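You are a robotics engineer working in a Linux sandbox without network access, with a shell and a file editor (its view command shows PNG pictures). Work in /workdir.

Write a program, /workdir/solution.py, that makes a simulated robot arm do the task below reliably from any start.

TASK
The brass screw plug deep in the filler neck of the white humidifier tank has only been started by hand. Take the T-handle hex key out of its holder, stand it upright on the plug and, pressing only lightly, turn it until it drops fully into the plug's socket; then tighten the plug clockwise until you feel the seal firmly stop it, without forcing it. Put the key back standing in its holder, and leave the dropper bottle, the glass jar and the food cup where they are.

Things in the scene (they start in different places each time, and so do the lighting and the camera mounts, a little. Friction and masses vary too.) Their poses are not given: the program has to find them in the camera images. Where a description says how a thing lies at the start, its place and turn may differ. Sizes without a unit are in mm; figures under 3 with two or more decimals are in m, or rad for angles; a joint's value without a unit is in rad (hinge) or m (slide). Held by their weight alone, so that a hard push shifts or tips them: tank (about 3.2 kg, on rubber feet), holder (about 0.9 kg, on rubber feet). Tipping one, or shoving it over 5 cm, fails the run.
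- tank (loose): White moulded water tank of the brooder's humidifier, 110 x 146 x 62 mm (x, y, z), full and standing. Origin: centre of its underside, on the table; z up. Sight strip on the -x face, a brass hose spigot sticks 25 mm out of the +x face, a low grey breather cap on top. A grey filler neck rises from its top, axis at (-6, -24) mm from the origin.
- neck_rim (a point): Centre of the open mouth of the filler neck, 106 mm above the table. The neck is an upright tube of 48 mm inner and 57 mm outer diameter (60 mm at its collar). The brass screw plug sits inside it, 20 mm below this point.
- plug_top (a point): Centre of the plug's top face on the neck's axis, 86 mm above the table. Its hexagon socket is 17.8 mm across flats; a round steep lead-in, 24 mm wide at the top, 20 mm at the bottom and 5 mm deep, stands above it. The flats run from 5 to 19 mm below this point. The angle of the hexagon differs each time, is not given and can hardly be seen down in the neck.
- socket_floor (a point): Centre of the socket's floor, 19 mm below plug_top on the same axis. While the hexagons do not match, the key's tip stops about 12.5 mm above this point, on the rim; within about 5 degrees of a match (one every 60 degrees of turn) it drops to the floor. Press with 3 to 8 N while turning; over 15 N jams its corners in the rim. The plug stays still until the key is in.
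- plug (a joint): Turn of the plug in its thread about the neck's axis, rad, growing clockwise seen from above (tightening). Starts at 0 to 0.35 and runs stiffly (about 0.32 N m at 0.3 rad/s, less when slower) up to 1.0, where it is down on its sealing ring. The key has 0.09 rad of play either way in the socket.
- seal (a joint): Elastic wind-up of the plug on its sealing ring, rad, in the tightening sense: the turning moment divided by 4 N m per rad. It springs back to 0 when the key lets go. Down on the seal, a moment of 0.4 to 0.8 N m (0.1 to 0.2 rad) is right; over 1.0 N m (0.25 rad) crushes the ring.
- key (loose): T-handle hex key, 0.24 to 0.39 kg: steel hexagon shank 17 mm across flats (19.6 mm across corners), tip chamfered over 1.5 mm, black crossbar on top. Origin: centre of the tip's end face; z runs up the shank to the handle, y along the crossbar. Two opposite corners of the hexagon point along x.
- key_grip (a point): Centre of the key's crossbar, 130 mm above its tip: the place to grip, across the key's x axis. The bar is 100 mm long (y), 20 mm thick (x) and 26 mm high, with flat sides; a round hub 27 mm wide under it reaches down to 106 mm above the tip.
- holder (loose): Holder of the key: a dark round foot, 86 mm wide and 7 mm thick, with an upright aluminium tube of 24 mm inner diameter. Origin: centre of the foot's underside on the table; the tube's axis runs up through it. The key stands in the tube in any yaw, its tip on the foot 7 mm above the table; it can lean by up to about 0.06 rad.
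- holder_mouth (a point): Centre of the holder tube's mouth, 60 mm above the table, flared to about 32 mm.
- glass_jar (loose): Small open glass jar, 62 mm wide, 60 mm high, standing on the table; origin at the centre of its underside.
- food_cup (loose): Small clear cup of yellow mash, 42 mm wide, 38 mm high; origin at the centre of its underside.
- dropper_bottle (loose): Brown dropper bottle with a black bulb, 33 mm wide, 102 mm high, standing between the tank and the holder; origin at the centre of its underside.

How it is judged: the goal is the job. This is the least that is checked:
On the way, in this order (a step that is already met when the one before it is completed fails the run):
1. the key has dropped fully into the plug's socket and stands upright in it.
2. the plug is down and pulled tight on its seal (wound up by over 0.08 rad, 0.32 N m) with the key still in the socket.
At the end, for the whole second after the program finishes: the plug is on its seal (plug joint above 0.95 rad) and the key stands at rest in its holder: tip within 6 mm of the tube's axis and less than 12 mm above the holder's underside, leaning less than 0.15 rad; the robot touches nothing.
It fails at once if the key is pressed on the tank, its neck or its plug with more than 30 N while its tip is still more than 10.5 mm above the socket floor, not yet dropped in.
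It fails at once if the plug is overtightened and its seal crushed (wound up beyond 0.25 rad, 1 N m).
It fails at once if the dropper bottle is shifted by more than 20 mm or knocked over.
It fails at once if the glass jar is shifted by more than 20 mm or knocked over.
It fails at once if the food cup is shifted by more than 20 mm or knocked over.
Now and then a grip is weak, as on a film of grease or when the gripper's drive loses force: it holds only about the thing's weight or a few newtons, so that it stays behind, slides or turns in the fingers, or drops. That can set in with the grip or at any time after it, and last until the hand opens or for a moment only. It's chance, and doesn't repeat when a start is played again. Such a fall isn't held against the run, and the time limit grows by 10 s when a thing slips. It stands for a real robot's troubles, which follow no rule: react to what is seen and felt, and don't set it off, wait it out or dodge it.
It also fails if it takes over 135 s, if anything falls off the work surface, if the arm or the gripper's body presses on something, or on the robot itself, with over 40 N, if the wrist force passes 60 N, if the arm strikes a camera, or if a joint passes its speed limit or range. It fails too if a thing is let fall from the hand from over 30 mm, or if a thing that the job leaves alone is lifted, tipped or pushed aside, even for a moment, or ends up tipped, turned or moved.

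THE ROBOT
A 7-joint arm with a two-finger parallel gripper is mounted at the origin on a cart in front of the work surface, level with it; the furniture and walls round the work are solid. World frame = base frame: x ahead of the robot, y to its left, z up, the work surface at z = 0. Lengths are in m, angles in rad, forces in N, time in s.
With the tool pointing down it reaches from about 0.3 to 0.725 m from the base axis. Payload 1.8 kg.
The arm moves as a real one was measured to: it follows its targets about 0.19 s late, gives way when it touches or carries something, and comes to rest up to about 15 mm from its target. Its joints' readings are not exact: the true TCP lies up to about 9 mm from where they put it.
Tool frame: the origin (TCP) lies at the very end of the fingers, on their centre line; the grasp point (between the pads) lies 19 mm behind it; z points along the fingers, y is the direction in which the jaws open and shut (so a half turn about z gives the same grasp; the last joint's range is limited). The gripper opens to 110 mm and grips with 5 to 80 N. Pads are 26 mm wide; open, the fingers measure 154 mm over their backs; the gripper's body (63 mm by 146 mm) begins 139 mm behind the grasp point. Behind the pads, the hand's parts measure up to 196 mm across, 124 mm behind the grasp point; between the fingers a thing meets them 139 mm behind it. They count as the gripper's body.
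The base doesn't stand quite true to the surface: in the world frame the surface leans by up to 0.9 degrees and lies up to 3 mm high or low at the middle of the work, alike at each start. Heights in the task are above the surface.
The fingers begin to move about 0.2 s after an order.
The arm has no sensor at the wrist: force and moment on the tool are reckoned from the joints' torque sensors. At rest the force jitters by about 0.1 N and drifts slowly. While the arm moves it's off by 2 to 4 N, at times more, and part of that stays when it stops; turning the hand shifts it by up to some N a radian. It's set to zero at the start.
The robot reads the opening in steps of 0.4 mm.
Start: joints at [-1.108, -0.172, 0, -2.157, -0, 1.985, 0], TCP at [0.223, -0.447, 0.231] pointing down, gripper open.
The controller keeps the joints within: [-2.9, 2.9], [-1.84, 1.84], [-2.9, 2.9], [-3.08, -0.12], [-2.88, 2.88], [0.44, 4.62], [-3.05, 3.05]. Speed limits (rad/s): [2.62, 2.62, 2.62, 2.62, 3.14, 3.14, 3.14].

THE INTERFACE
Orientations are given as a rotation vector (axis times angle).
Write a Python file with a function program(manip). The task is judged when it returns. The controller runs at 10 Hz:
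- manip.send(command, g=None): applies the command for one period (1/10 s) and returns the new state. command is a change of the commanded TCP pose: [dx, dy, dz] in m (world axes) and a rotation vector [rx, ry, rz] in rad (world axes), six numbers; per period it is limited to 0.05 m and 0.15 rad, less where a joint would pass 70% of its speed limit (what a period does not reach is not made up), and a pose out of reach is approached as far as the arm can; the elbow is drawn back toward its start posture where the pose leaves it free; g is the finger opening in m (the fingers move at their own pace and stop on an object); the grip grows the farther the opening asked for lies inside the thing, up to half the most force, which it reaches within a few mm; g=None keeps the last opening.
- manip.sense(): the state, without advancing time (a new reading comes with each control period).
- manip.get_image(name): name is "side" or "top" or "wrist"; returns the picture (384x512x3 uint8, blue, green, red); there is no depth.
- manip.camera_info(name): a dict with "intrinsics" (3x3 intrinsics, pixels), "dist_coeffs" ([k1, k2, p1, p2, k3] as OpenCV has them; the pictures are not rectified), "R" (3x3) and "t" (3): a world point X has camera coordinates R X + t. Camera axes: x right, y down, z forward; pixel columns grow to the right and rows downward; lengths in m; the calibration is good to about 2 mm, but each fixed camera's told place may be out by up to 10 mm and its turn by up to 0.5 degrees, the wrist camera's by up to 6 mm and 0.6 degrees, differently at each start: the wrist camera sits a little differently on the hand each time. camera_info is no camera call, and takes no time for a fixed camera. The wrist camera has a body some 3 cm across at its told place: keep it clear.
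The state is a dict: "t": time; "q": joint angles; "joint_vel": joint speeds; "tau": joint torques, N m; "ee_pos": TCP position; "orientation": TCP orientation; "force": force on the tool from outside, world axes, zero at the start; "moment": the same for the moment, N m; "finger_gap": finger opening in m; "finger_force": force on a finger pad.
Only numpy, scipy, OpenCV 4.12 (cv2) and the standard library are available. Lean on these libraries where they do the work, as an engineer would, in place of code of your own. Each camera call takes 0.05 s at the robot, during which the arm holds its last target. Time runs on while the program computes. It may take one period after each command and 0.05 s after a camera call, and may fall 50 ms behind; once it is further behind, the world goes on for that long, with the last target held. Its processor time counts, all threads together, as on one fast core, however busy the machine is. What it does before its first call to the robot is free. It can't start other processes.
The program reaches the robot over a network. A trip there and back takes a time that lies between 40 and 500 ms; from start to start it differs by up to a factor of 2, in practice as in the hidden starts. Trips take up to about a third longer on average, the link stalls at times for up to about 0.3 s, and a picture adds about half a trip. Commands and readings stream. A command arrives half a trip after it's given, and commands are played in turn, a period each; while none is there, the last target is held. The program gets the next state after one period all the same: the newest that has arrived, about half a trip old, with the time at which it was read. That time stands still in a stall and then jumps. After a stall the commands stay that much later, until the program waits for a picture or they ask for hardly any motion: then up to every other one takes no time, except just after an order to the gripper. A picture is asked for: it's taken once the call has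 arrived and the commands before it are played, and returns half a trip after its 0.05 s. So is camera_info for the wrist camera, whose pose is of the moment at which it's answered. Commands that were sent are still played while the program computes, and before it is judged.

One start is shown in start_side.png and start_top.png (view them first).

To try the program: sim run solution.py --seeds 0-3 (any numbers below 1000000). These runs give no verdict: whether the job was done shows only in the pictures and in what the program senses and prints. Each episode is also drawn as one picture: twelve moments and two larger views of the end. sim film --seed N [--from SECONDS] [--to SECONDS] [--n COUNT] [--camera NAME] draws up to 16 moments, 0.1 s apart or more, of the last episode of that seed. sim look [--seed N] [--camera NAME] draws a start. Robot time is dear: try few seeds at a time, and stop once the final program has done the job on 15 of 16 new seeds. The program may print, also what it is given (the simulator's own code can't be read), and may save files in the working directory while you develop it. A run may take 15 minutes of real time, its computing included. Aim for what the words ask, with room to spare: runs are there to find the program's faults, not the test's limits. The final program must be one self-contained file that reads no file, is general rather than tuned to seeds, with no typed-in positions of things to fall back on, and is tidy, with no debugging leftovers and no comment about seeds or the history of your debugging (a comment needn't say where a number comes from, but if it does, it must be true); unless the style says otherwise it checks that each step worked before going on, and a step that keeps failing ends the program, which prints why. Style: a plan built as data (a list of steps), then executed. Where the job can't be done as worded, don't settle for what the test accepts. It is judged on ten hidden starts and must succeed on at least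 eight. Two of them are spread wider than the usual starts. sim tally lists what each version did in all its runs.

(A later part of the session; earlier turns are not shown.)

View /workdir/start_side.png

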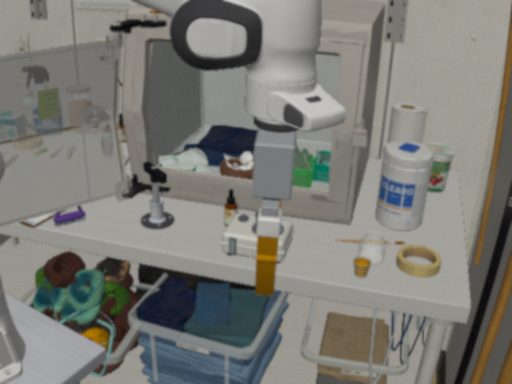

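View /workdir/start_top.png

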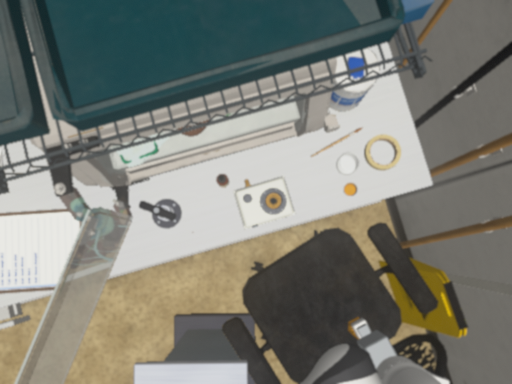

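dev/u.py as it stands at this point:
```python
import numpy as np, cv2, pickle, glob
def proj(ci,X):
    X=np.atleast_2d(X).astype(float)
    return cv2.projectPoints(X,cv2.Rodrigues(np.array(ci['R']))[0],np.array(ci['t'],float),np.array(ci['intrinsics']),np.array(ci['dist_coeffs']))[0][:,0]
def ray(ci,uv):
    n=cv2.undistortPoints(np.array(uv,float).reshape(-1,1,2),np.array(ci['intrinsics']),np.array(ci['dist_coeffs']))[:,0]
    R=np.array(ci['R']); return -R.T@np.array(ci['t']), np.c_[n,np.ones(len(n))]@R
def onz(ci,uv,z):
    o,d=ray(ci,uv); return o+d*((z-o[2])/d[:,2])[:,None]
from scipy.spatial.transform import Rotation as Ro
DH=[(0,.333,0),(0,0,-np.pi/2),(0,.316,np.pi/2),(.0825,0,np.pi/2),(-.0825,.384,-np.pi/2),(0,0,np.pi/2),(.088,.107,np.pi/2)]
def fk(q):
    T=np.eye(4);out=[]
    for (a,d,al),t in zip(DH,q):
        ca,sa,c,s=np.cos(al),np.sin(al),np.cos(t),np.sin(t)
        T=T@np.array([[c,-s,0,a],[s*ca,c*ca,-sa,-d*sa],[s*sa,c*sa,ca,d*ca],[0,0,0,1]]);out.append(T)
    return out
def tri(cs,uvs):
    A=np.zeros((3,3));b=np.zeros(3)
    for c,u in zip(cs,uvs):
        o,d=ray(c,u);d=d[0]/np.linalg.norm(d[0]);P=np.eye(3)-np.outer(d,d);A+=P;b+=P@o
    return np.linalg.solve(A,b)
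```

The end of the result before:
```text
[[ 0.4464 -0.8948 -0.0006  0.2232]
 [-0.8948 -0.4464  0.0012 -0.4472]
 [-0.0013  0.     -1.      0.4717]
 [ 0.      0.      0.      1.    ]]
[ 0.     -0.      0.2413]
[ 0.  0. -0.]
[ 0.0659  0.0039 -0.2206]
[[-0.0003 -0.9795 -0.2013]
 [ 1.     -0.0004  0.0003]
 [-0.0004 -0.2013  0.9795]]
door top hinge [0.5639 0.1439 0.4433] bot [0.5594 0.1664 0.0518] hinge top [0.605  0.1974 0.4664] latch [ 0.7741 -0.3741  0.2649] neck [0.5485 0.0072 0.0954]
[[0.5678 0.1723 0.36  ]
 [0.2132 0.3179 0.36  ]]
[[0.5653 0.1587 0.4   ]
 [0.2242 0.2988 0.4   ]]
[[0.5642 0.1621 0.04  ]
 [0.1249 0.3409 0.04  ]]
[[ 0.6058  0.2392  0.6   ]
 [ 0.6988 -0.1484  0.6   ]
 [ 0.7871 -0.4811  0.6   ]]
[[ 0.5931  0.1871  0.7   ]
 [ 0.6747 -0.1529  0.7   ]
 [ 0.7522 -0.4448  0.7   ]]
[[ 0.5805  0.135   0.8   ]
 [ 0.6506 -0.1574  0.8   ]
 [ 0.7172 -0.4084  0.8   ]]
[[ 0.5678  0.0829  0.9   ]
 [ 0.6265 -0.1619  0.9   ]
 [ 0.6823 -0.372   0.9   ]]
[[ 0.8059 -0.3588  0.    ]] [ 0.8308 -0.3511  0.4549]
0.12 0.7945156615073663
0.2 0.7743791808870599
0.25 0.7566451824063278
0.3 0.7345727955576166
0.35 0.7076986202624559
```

```bash
cd /workdir; time (for s in $(seq 16 79); do f=$(sim look --seed $s --camera top | awk '{print $2}'); mv $f dev/top_$s.png; done); python3 -c "
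import cv2,numpy as np
ims=[cv2.imread(f'dev/top_{s}.png') for s in range(16,80)]
ims=[cv2.resize(i[100:280,80:400],None,fx=.75,fy=.75,interpolation=cv2.INTER_AREA) for i in ims]
cv2.imwrite('dev/m.png',np.vstack([np.hstack(ims[i*8:i*8+8]) for i in range(8)]))"
```

View /workdir/dev/m.png

```text

real	3m9.727s
user	0m2.021s
sys	0m0.595s
```

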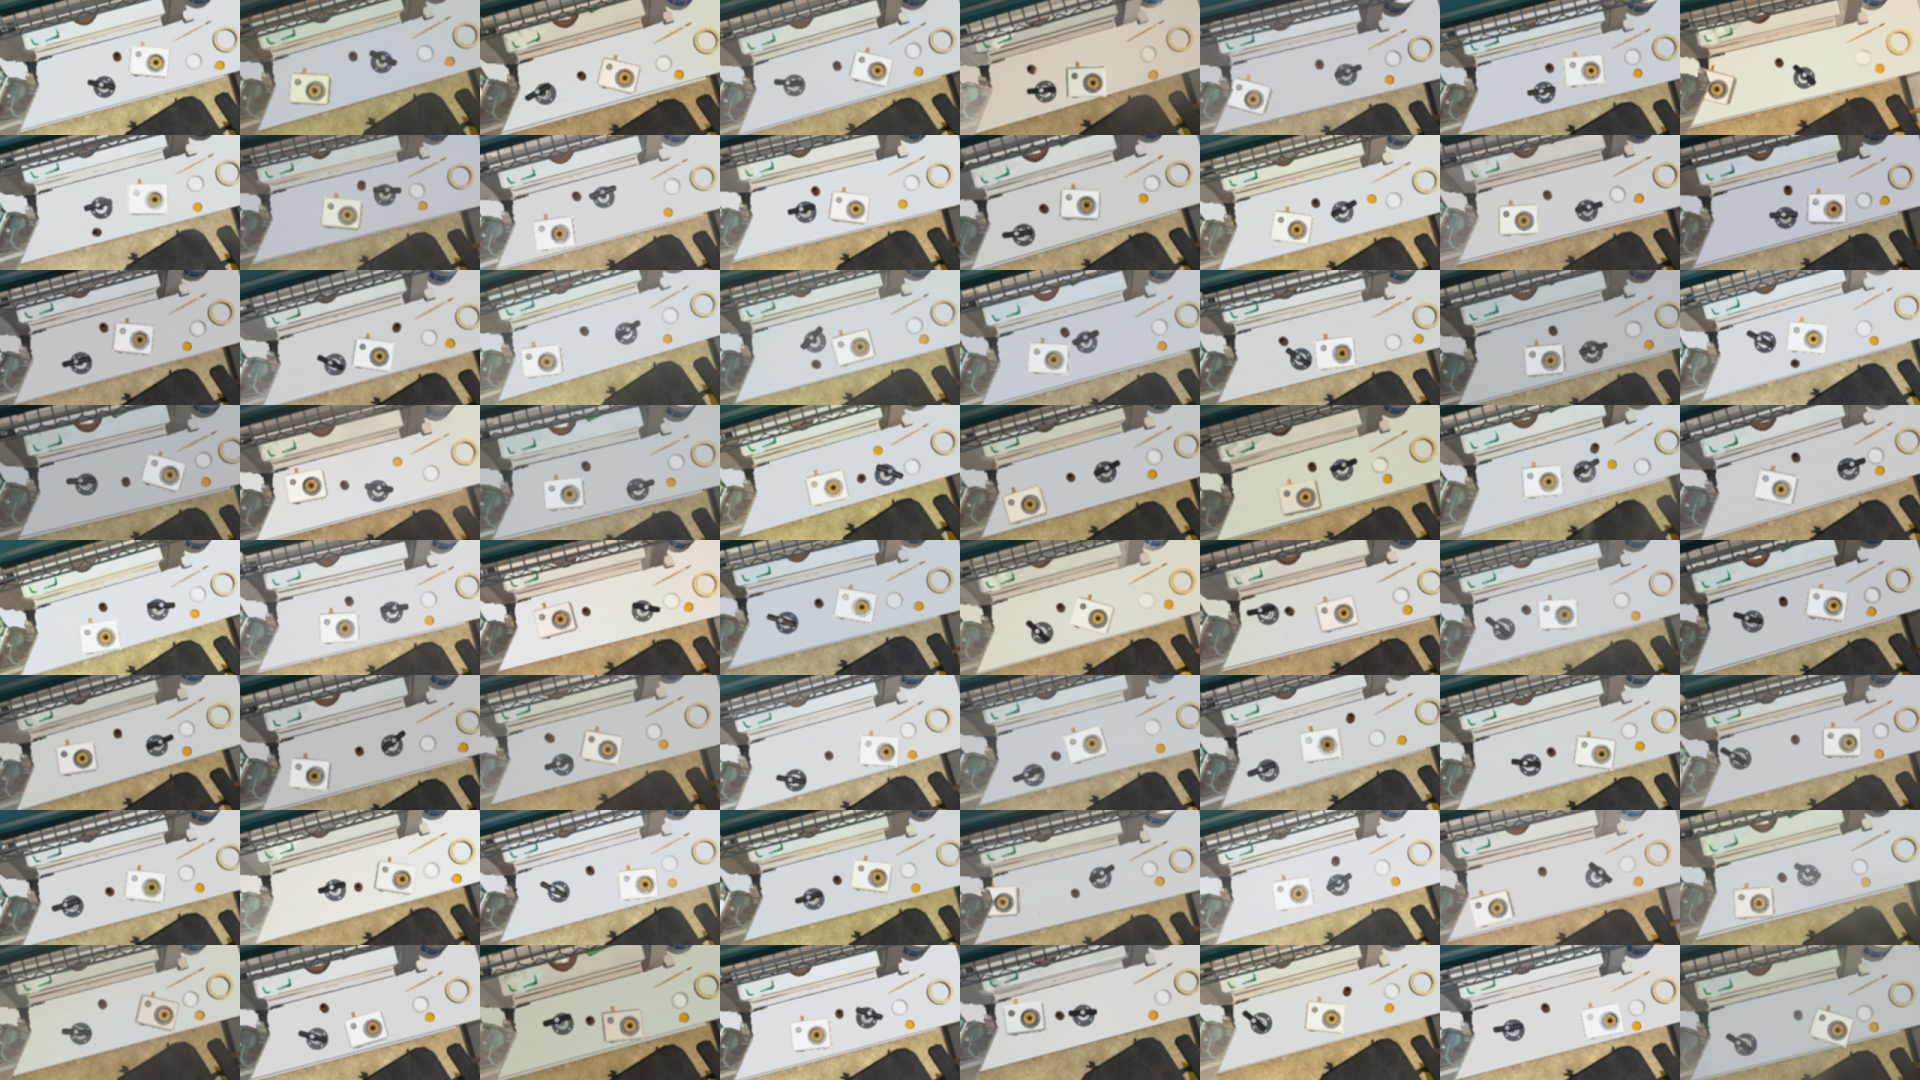

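```bash
cd /workdir; cat > dev/topdet.py <<'E'
import sys; sys.path.insert(0,'/workdir/dev')
from u import *
s,o=pickle.load(open(glob.glob('/workdir/dev/p0_*')[0],'rb')); ci0,im0=o['top']
def register(im):
    sift=cv2.SIFT_create(); m=np.zeros(im0.shape[:2],np.uint8); m[120:,:]=255; m[:,450:]=0
    k0,d0=sift.detectAndCompute(cv2.resize(im0,None,fx=2,fy=2),cv2.resize(m,None,fx=2,fy=2)); k1,d1=sift.detectAndCompute(cv2.resize(im,None,fx=2,fy=2),None)
    ms=[a for a,b in cv2.BFMatcher().knnMatch(d0,d1,k=2) if a.distance<.75*b.distance]
    A,_=cv2.estimateAffinePartial2D(np.float32([k1[a.trainIdx].pt for a in ms])/2,np.float32([k0[a.queryIdx].pt for a in ms])/2,ransacReprojThreshold=2)
    return cv2.warpAffine(im,A,(512,384))
def plan_view(ci,im,c,half,z,res):
    g=np.arange(-half,half+res/2,res); X,Y=np.meshgrid(c[0]+g,c[1]+g)
    uv=proj(ci,np.c_[X.ravel(),Y.ravel(),np.full(X.size,z)]).reshape(X.shape+(2,)).astype(np.float32)
    return cv2.remap(im,uv,None,cv2.INTER_LINEAR,borderMode=cv2.BORDER_REPLICATE).astype(np.float32),X,Y
def ringmean(a,r0,r1,res):
    n=int(r1/res)+1; g=np.arange(-n,n+1)*res; r=np.hypot(*np.meshgrid(g,g)); k=((r>=r0)&(r<=r1)).astype(np.float32)
    return cv2.filter2D(a,-1,k/k.sum())
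def detect(ci,im):
    res=.003
    v,X,Y=plan_view(ci,im,(.55,-.12),.36,.086,res)
    L=np.log(v+8); yel=L[...,2]-L[...,0]; gr=L.mean(2)
    sc=np.minimum(ringmean(yel,.012,.02,res)-ringmean(yel,.027,.036,res), ringmean(L[...,2],.013,.02,res)-ringmean(L[...,2],0,.007,res))
    sc=np.minimum(sc,ringmean(gr,.04,.047,res)-ringmean(gr,.025,.034,res))
    i=sc.argmax(); neck=np.array([X.flat[i],Y.flat[i]]); s1=sc.flat[i]; s2=sc[np.hypot(X-neck[0],Y-neck[1])>.04].max()
    v,X,Y=plan_view(ci,im,(.55,-.12),.36,.007,res)
    gr=np.log(v.mean(2)+8)
    D=[]
    for a in np.arange(16)*np.pi/8:
        f=lambda r: cv2.warpAffine(gr,np.float32([[1,0,-r*np.cos(a)/res],[0,1,-r*np.sin(a)/res]]),gr.shape[::-1],borderMode=cv2.BORDER_REPLICATE)
        D.append(f(.049)-f(.038))
    sc=np.sort(np.clip(D,-.5,.6),0)[2:12].mean(0); sc[np.hypot(X-neck[0],Y-neck[1])<.07]=-1
    i=sc.argmax(); h=np.array([X.flat[i],Y.flat[i]]); h1=sc.flat[i]; h2=sc[np.hypot(X-h[0],Y-h[1])>.04].max()
    v,X,Y=plan_view(ci,im,h,.08,.145,.002); gr=np.log(v.mean(2)+8)
    best=(-9,)
    g=np.arange(-30,31)*.002; U,V=np.meshgrid(g,g)
    for a in np.radians(np.arange(0,180,3)):
        al=np.abs(U*np.cos(a)+V*np.sin(a)); ac=np.abs(-U*np.sin(a)+V*np.cos(a))
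        bar=(al<.049)&(ac<.009)&(al>.01); out=(al<.057)&(ac<.018)&((al>.052)|(ac>.012))&(al>.015)
        r=cv2.matchTemplate(gr,(out/out.sum()-bar/bar.sum()).astype(np.float32),cv2.TM_CCORR)
        if r.max()>best[0]: j,i=np.unravel_index(r.argmax(),r.shape); best=(r.max(),a,X[j+30,i+30],Y[j+30,i+30])
    return neck,s1,s2,h,h1,h2,best
if __name__=='__main__':
  T=[]
  for k in range(80):
    im=register(cv2.imread(f'/workdir/dev/top_{k}.png'))
    n,s1,s2,h,h1,h2,b=detect(ci0,im)
    dd=lambda p: (np.array([.564,.16])-p)@np.array([.377,.926]); db=lambda p:(np.array([.67,.16])-p)@np.array([.966,.259])
    print(k,n.round(3),'%.2f %.2f'%(s1,s2),h.round(3),'%.2f %.2f'%(h1,h2),'%.2f %d'%(b[0],np.degrees(b[1])),(np.array(b[2:])-h).round(3),'door %.3f %.3f brood %.3f %.3f r %.3f %.3f'%(dd(n),dd(h),db(n),db(h),np.hypot(*n),np.hypot(*h)))
E
python3 dev/topdet.py
```

```text
0 [0.55  0.003] 0.54 0.12 [ 0.682 -0.237] 0.59 0.20 1.09 123 [ 0.    -0.002] door 0.151 0.323 brood 0.157 0.091 r 0.550 0.722
1 [ 0.613 -0.234] 0.47 0.13 [0.598 0.051] 0.58 0.22 0.97 75 [0. 0.] door 0.346 0.088 brood 0.157 0.098 r 0.656 0.600
2 [ 0.574 -0.078] 0.42 0.13 [ 0.658 -0.273] 0.55 0.20 1.01 69 [-0.002  0.002] door 0.217 0.366 brood 0.154 0.124 r 0.579 0.712
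3 [ 0.601 -0.207] 0.33 0.14 [0.55  0.003] 0.60 0.22 0.81 72 [-0.002 -0.002] door 0.326 0.151 brood 0.162 0.157 r 0.636 0.550
4 [0.595 0.003] 0.47 0.15 [ 0.658 -0.168] 0.59 0.21 0.88 72 [-0.002  0.   ] door 0.134 0.268 brood 0.113 0.097 r 0.595 0.679
5 [ 0.586 -0.219] 0.31 0.14 [0.535 0.006] 0.59 0.21 0.81 69 [ 0.    -0.002] door 0.343 0.154 brood 0.179 0.170 r 0.626 0.535
6 [ 0.568 -0.126] 0.35 0.10 [ 0.622 -0.252] 0.51 0.18 0.59 51 [0.002 0.004] door 0.263 0.360 brood 0.173 0.153 r 0.582 0.671
7 [ 0.604 -0.189] 0.38 0.14 [ 0.598 -0.009] 0.60 0.17 0.80 84 [-0.002 -0.004] door 0.308 0.144 brood 0.154 0.113 r 0.633 0.598
8 [ 0.577 -0.057] 0.33 0.13 [ 0.649 -0.228] 0.59 0.25 0.84 63 [0.002 0.   ] door 0.196 0.327 brood 0.146 0.121 r 0.580 0.688
9 [ 0.61  -0.255] 0.32 0.14 [ 0.559 -0.009] 0.60 0.21 0.79 72 [ 0.004 -0.002] door 0.367 0.158 brood 0.165 0.151 r 0.661 0.559
10 [ 0.583 -0.033] 0.38 0.09 [ 0.616 -0.267] 0.51 0.15 0.68 108 [ 0.    -0.002] door 0.172 0.376 brood 0.134 0.163 r 0.584 0.671
11 [0.523 0.063] 0.62 0.16 [ 0.604 -0.144] 0.59 0.26 1.02 90 [0.002 0.   ] door 0.105 0.266 brood 0.167 0.142 r 0.527 0.621
12 [ 0.628 -0.246] 0.43 0.13 [0.562 0.015] 0.60 0.20 0.85 48 [0. 0.] door 0.352 0.135 brood 0.146 0.142 r 0.674 0.562
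13 [ 0.577 -0.165] 0.36 0.13 [0.556 0.045] 0.51 0.22 0.64 42 [-0.004 -0.002] door 0.296 0.110 brood 0.174 0.140 r 0.600 0.558
14 [ 0.613 -0.267] 0.45 0.16 [0.571 0.078] 0.59 0.22 0.85 108 [0.002 0.   ] door 0.377 0.073 brood 0.166 0.117 r 0.669 0.576
15 [0.556 0.087] 0.40 0.14 [ 0.619 -0.297] 0.54 0.18 0.54 90 [0. 0.] door 0.071 0.402 brood 0.129 0.168 r 0.563 0.687
16 [ 0.646 -0.276] 0.40 0.13 [ 0.562 -0.084] 0.59 0.18 0.88 78 [0.004 0.002] door 0.373 0.227 brood 0.136 0.168 r 0.702 0.568
17 [0.544 0.006] 0.45 0.11 [ 0.649 -0.237] 0.56 0.17 0.65 66 [0. 0.] door 0.150 0.336 brood 0.162 0.123 r 0.544 0.691
18 [ 0.598 -0.228] 0.45 0.15 [0.547 0.075] 0.58 0.21 0.94 119 [ 0.004 -0.002] door 0.346 0.085 brood 0.170 0.141 r 0.640 0.552
19 [ 0.625 -0.294] 0.47 0.11 [0.583 0.021] 0.53 0.19 0.61 84 [ 0.002 -0.002] door 0.397 0.122 brood 0.161 0.120 r 0.691 0.583
20 [ 0.574 -0.213] 0.60 0.16 [ 0.55  -0.033] 0.58 0.18 1.04 93 [0. 0.] door 0.342 0.184 brood 0.189 0.166 r 0.612 0.551
21 [0.535 0.075] 0.44 0.10 [ 0.637 -0.264] 0.55 0.20 0.64 108 [-0.002  0.   ] door 0.090 0.365 brood 0.152 0.142 r 0.540 0.690
22 [ 0.64  -0.264] 0.41 0.13 [ 0.565 -0.087] 0.59 0.17 0.81 99 [-0.002  0.   ] door 0.364 0.228 brood 0.139 0.165 r 0.692 0.572
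23 [0.541 0.123] 0.46 0.13 [ 0.595 -0.192] 0.60 0.18 1.00 51 [0.002 0.002] door 0.043 0.314 brood 0.134 0.164 r 0.555 0.625
24 [ 0.625 -0.264] 0.24 0.13 [ 0.61  -0.069] 0.59 0.24 0.73 105 [-0.002  0.   ] door 0.370 0.195 brood 0.153 0.117 r 0.678 0.614
25 [ 0.577 -0.123] 0.38 0.12 [ 0.667 -0.264] 0.56 0.23 0.66 90 [0. 0.] door 0.257 0.354 brood 0.163 0.113 r 0.590 0.717
26 [ 0.532 -0.012] 0.33 0.13 [ 0.67  -0.165] 0.54 0.29 0.64 111 [0.002 0.   ] door 0.171 0.261 brood 0.178 0.084 r 0.532 0.690
27 [ 0.595 -0.231] 0.37 0.11 [ 0.589 -0.039] 0.60 0.19 0.99 105 [0.002 0.   ] door 0.350 0.175 brood 0.174 0.130 r 0.638 0.590
28 [ 0.625 -0.198] 0.42 0.16 [0.526 0.039] 0.60 0.22 0.85 96 [0.002 0.   ] door 0.309 0.126 brood 0.136 0.170 r 0.656 0.527
29 [ 0.553 -0.069] 0.46 0.14 [ 0.622 -0.234] 0.57 0.21 0.98 117 [0. 0.] door 0.216 0.343 brood 0.172 0.148 r 0.557 0.665
30 [ 0.562 -0.021] 0.50 0.12 [ 0.607 -0.252] 0.59 0.21 0.81 102 [0. 0.] door 0.168 0.365 brood 0.151 0.168 r 0.562 0.657
31 [ 0.61  -0.285] 0.41 0.14 [ 0.586 -0.108] 0.59 0.26 0.76 93 [ 0.002 -0.002] door 0.395 0.240 brood 0.173 0.151 r 0.673 0.596
32 [ 0.628 -0.24 ] 0.38 0.12 [ 0.553 -0.018] 0.59 0.20 0.89 102 [0. 0.] door 0.346 0.169 brood 0.144 0.159 r 0.672 0.553
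33 [ 0.589 -0.207] 0.53 0.16 [ 0.568 -0.039] 0.55 0.25 0.97 63 [-0.002 -0.002] door 0.330 0.183 brood 0.173 0.150 r 0.624 0.569
34 [0.541 0.036] 0.40 0.09 [ 0.64  -0.255] 0.51 0.18 0.58 123 [ 0.    -0.002] door 0.123 0.356 brood 0.157 0.136 r 0.542 0.689
35 [ 0.604 -0.231] 0.33 0.10 [ 0.631 -0.063] 0.50 0.16 0.61 135 [0.002 0.   ] door 0.347 0.181 brood 0.165 0.095 r 0.647 0.634
36 [ 0.577 -0.045] 0.40 0.14 [ 0.649 -0.159] 0.55 0.21 0.70 114 [ 0.002 -0.002] door 0.185 0.263 brood 0.143 0.103 r 0.579 0.668
37 [ 0.589 -0.231] 0.41 0.13 [ 0.574 -0.075] 0.60 0.18 0.86 57 [-0.002 -0.002] door 0.353 0.214 brood 0.180 0.154 r 0.633 0.579
38 [ 0.568 -0.111] 0.39 0.14 [ 0.604 -0.261] 0.55 0.24 0.65 108 [0.002 0.002] door 0.249 0.375 brood 0.169 0.173 r 0.579 0.658
39 [ 0.616 -0.189] 0.33 0.15 [ 0.619 -0.003] 0.59 0.19 0.76 59 [-0.002  0.   ] door 0.304 0.130 brood 0.143 0.091 r 0.644 0.619
40 [ 0.643 -0.306] 0.43 0.14 [0.61  0.003] 0.59 0.28 0.65 93 [0.002 0.   ] door 0.402 0.128 brood 0.147 0.099 r 0.712 0.610
41 [0.61  0.018] 0.53 0.12 [ 0.595 -0.222] 0.54 0.19 0.61 81 [0.002 0.002] door 0.114 0.342 brood 0.095 0.171 r 0.610 0.635
42 [ 0.571 -0.051] 0.36 0.14 [ 0.601 -0.3  ] 0.53 0.21 0.57 108 [0.004 0.002] door 0.193 0.412 brood 0.150 0.186 r 0.573 0.672
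43 [ 0.574 -0.129] 0.29 0.15 [ 0.622 -0.333] 0.59 0.18 0.80 66 [0.    0.002] door 0.264 0.435 brood 0.168 0.174 r 0.588 0.706
44 [0.526 0.036] 0.51 0.13 [ 0.643 -0.24 ] 0.59 0.21 1.01 114 [ 0.002 -0.002] door 0.129 0.341 brood 0.171 0.130 r 0.527 0.686
45 [ 0.562 -0.108] 0.44 0.13 [ 0.667 -0.243] 0.59 0.20 1.10 108 [0.002 0.   ] door 0.249 0.334 brood 0.174 0.107 r 0.572 0.710
46 [ 0.589 -0.105] 0.39 0.14 [ 0.631 -0.237] 0.56 0.25 0.80 119 [ 0.004 -0.002] door 0.236 0.342 brood 0.147 0.140 r 0.598 0.674
47 [ 0.574 -0.075] 0.35 0.17 [ 0.646 -0.324] 0.60 0.29 0.91 108 [0.    0.004] door 0.214 0.417 brood 0.154 0.149 r 0.579 0.723
48 [ 0.544 -0.099] 0.34 0.13 [ 0.649 -0.297] 0.56 0.20 0.90 90 [ 0.    -0.002] door 0.247 0.391 brood 0.189 0.139 r 0.553 0.714
49 [ 0.559 -0.09 ] 0.35 0.11 [ 0.631 -0.261] 0.54 0.21 0.65 99 [0.002 0.   ] door 0.233 0.365 brood 0.172 0.147 r 0.566 0.683
50 [ 0.595 -0.009] 0.49 0.13 [ 0.637 -0.315] 0.57 0.18 1.08 78 [-0.002  0.   ] door 0.145 0.412 brood 0.116 0.155 r 0.595 0.711
51 [ 0.625 -0.252] 0.26 0.15 [0.571 0.024] 0.60 0.17 0.68 75 [ 0.002 -0.002] door 0.359 0.123 brood 0.150 0.131 r 0.674 0.572
52 [ 0.598 -0.225] 0.54 0.12 [ 0.55  -0.015] 0.58 0.18 1.02 45 [0.002 0.   ] door 0.344 0.167 brood 0.169 0.161 r 0.639 0.550
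53 [ 0.61  -0.219] 0.47 0.17 [0.613 0.069] 0.59 0.29 1.05 105 [0.002 0.   ] door 0.334 0.066 brood 0.156 0.079 r 0.648 0.617
54 [ 0.61  -0.174] 0.37 0.10 [0.562 0.06 ] 0.57 0.17 0.54 51 [ 0.002 -0.002] door 0.292 0.093 brood 0.144 0.130 r 0.634 0.565
55 [ 0.646 -0.3  ] 0.45 0.13 [0.61  0.006] 0.60 0.27 0.89 72 [ 0.    -0.004] door 0.395 0.125 brood 0.142 0.098 r 0.712 0.610
56 [ 0.589 -0.03 ] 0.60 0.12 [ 0.634 -0.309] 0.59 0.20 1.02 111 [0. 0.] door 0.167 0.408 brood 0.127 0.156 r 0.590 0.705
57 [0.535 0.024] 0.46 0.16 [ 0.652 -0.255] 0.60 0.25 0.92 129 [0.    0.002] door 0.137 0.351 brood 0.166 0.125 r 0.536 0.700
58 [ 0.601 -0.21 ] 0.48 0.09 [ 0.55  -0.036] 0.56 0.14 0.59 108 [0. 0.] door 0.329 0.187 brood 0.162 0.167 r 0.637 0.551
59 [ 0.613 -0.339] 0.35 0.11 [0.52  0.003] 0.59 0.15 0.80 81 [ 0.    -0.004] door 0.444 0.162 brood 0.184 0.186 r 0.700 0.520
60 [ 0.625 -0.186] 0.33 0.13 [0.514 0.033] 0.50 0.22 0.61 111 [0.002 0.   ] door 0.297 0.136 brood 0.133 0.184 r 0.652 0.515
61 [ 0.616 -0.168] 0.27 0.13 [0.535 0.063] 0.59 0.16 0.76 111 [ 0.    -0.002] door 0.284 0.101 brood 0.137 0.156 r 0.638 0.539
62 [ 0.607 -0.294] 0.39 0.15 [ 0.574 -0.033] 0.60 0.24 0.97 84 [-0.002  0.   ] door 0.404 0.175 brood 0.178 0.143 r 0.674 0.575
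63 [ 0.643 -0.318] 0.42 0.11 [0.592 0.096] 0.56 0.17 0.63 59 [ 0.    -0.004] door 0.413 0.049 brood 0.150 0.092 r 0.717 0.600
64 [ 0.616 -0.246] 0.33 0.13 [0.556 0.048] 0.58 0.20 0.77 108 [ 0.    -0.002] door 0.356 0.107 brood 0.157 0.139 r 0.663 0.558
65 [ 0.628 -0.318] 0.45 0.12 [ 0.601 -0.066] 0.59 0.19 1.06 105 [ 0.    -0.002] door 0.418 0.195 brood 0.164 0.125 r 0.704 0.605
66 [ 0.61  -0.315] 0.32 0.13 [0.595 0.012] 0.58 0.18 0.72 63 [-0.002 -0.002] door 0.423 0.125 brood 0.181 0.111 r 0.687 0.595
67 [ 0.637 -0.267] 0.44 0.15 [ 0.565 -0.024] 0.57 0.20 0.91 105 [-0.002  0.   ] door 0.368 0.170 brood 0.142 0.149 r 0.691 0.566
68 [0.562 0.117] 0.49 0.10 [ 0.667 -0.24 ] 0.56 0.21 0.66 123 [0. 0.] door 0.041 0.332 brood 0.115 0.106 r 0.574 0.709
69 [ 0.586 -0.09 ] 0.30 0.09 [ 0.622 -0.24 ] 0.52 0.17 0.56 117 [0.    0.004] door 0.223 0.349 brood 0.146 0.150 r 0.593 0.667
70 [0.52  0.042] 0.46 0.11 [ 0.649 -0.318] 0.49 0.24 0.70 51 [0. 0.] door 0.126 0.411 brood 0.175 0.144 r 0.522 0.723
71 [ 0.526 -0.009] 0.41 0.12 [ 0.637 -0.183] 0.41 0.19 0.42 66 [0.004 0.002] door 0.171 0.290 brood 0.183 0.121 r 0.526 0.663
72 [ 0.625 -0.333] 0.44 0.13 [ 0.562 -0.021] 0.55 0.18 0.63 87 [ 0.    -0.002] door 0.434 0.168 brood 0.171 0.151 r 0.708 0.562
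73 [ 0.586 -0.222] 0.39 0.16 [ 0.55  -0.015] 0.60 0.27 0.88 75 [ 0.002 -0.002] door 0.345 0.167 brood 0.180 0.161 r 0.627 0.550
74 [ 0.598 -0.249] 0.45 0.15 [0.613 0.003] 0.59 0.31 1.03 105 [ 0.004 -0.002] door 0.366 0.127 brood 0.175 0.096 r 0.648 0.613
75 [ 0.568 -0.084] 0.36 0.14 [ 0.643 -0.27 ] 0.58 0.21 0.88 72 [0. 0.] door 0.224 0.368 brood 0.162 0.137 r 0.574 0.697
76 [0.598 0.036] 0.62 0.14 [ 0.613 -0.159] 0.59 0.24 1.06 93 [0. 0.] door 0.102 0.277 brood 0.102 0.138 r 0.599 0.633
77 [ 0.598 -0.204] 0.42 0.14 [0.589 0.069] 0.60 0.21 0.93 51 [0.002 0.   ] door 0.324 0.075 brood 0.164 0.102 r 0.632 0.593
78 [ 0.619 -0.336] 0.31 0.13 [0.589 0.018] 0.59 0.20 0.81 99 [ 0.    -0.002] door 0.439 0.122 brood 0.178 0.115 r 0.704 0.589
79 [ 0.595 -0.3  ] 0.49 0.12 [0.541 0.036] 0.50 0.30 0.49 57 [0. 0.] door 0.414 0.123 brood 0.192 0.157 r 0.666 0.542
```

```bash
cd /workdir; cat > dev/base.txt <<'E'
import numpy as np, cv2, pickle
from scipy.spatial.transform import Rotation as Ro
def down(yaw): return Ro.from_euler('z',yaw)*Ro.from_euler('x',np.pi)
class A:
    def __init__(s,m):
        s.m=m; s.s=m.sense(); s.p=s.s['ee_pos'].copy(); s.R=Ro.from_rotvec(s.s['orientation']); s.log=[]; s.ims=[]; s.tag=''
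    def step(s,p=None,R=None,g=None):
        p=s.p if p is None else np.array(p,float); R=s.R if R is None else R
        s.s=s.m.send(np.r_[p-s.p,(R*s.R.inv()).as_rotvec()],g); s.p,s.R=p,R
        s.log.append(dict(s.s,cp=p.copy(),cR=R.as_rotvec(),tag=s.tag))
    def wait(s,n,g=None):
        for _ in range(n): s.step(g=g)
    def move(s,p,R=None,v=.2,w=.7):
        R=s.R if R is None else R; p=np.array(p,float)
        p0,R0=s.p,s.R; rv=(R*R0.inv()).as_rotvec()
        n=int(max(np.linalg.norm(p-p0)/v,np.linalg.norm(rv)/w)*15)+2
        for i in range(1,n+1):
            u=.5-.5*np.cos(np.pi*i/n); s.step(p0+u*(p-p0),Ro.from_rotvec(u*rv)*R0)
    def goto(s,p,R,k=2,**kw):
        s.move(p,R,**kw); s.wait(8)
        for _ in range(k):
            s.move(s.p+np.array(p)-s.s['ee_pos'],R*Ro.from_rotvec(s.s['orientation']).inv()*s.R); s.wait(8)
    def snap(s,tag,*names):
        for n in names or ('wrist',):
            im=s.m.get_image(n); ci=s.m.camera_info(n); s.step(); s.ims.append((tag,n,im,ci,s.s))
    def save(s,f): pickle.dump((s.log,s.ims),open('/workdir/dev/'+f,'wb'))
E
cat dev/base.txt > dev/probe1.py; cat >> dev/probe1.py <<'E'
def program(m):
    a=A(m); a.snap('start','top','side','wrist')
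    try:
        a.tag='up'
        a.move([.42,-.3,.35],down(-.6))
        a.move([.48,-.22,.6],Ro.from_euler('z',-.1)*Ro.from_euler('y',-1.85)*down(0),w=.8); a.wait(6); a.snap('shelf1')
        a.move([.46,-.12,.5],Ro.from_euler('z',.1)*Ro.from_euler('y',-1.85)*down(0),w=.8); a.wait(6); a.snap('shelf2')
        a.move([.45,-.1,.33],Ro.from_euler('z',.4)*Ro.from_euler('y',-1.2)*down(0),w=.8); a.wait(6); a.snap('door1','wrist','side')
        a.move([.50,-.15,.3],down(0)); 
        a.tag='neck'
        n=np.array([.574,-.078,.2])
        a.goto(n,down(0)); a.snap('n0','wrist','side','top')
        for y in (-.8,-1.6):
            a.goto(n,down(y),k=1); a.snap('n%.1f'%y,'wrist','side','top')
        a.wait(12,g=.02); a.snap('closed','wrist','side','top'); a.wait(12,g=.05); a.snap('half','wrist','side','top')
        a.tag='key'
        h=np.array([.657,-.272,.2])
        a.goto(h,down(np.radians(69-180))); a.snap('k0','wrist','side','top')
        a.goto(h+[0,0,-.035],down(np.radians(69-180))); a.snap('k1','wrist','side')
    finally: a.save('p1.pkl')
E
sim run dev/probe1.py --seeds 2
cat > dev/show.py <<'E'
import sys,pickle,cv2,numpy as np
log,ims=pickle.load(open(sys.argv[1],'rb'))[:2]
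o=[]
for t,n,im,ci,s in ims:
    if len(sys.argv)>2 and n not in sys.argv[2:]: continue
    im=im.copy(); cv2.putText(im,'%s %.1f'%(t,s['t']),(5,15),0,.5,(0,0,255)); o.append(im)
while len(o)%4: o.append(o[0]*0)
cv2.imwrite('/workdir/dev/m.png',np.vstack([np.hstack(o[i:i+4]) for i in range(0,len(o),4)]))
E
python3 dev/show.py dev/p1.pkl wrist; cp dev/m.png dev/m2.png;python3 dev/show.py dev/p1.pkl side top
```

View /workdir/dev/m2.png

View /workdir/dev/m.png

```text
seed 2: ran (56.69 s)
  peaks (forces smoothed over 0.04 s; joint_speed as a share of its limit): {'wrist_N': 1.32, 'joint_speed': 0.54}
seed 2 drawn, picture: /workdir/pics/film_2_2.png
1 run
```

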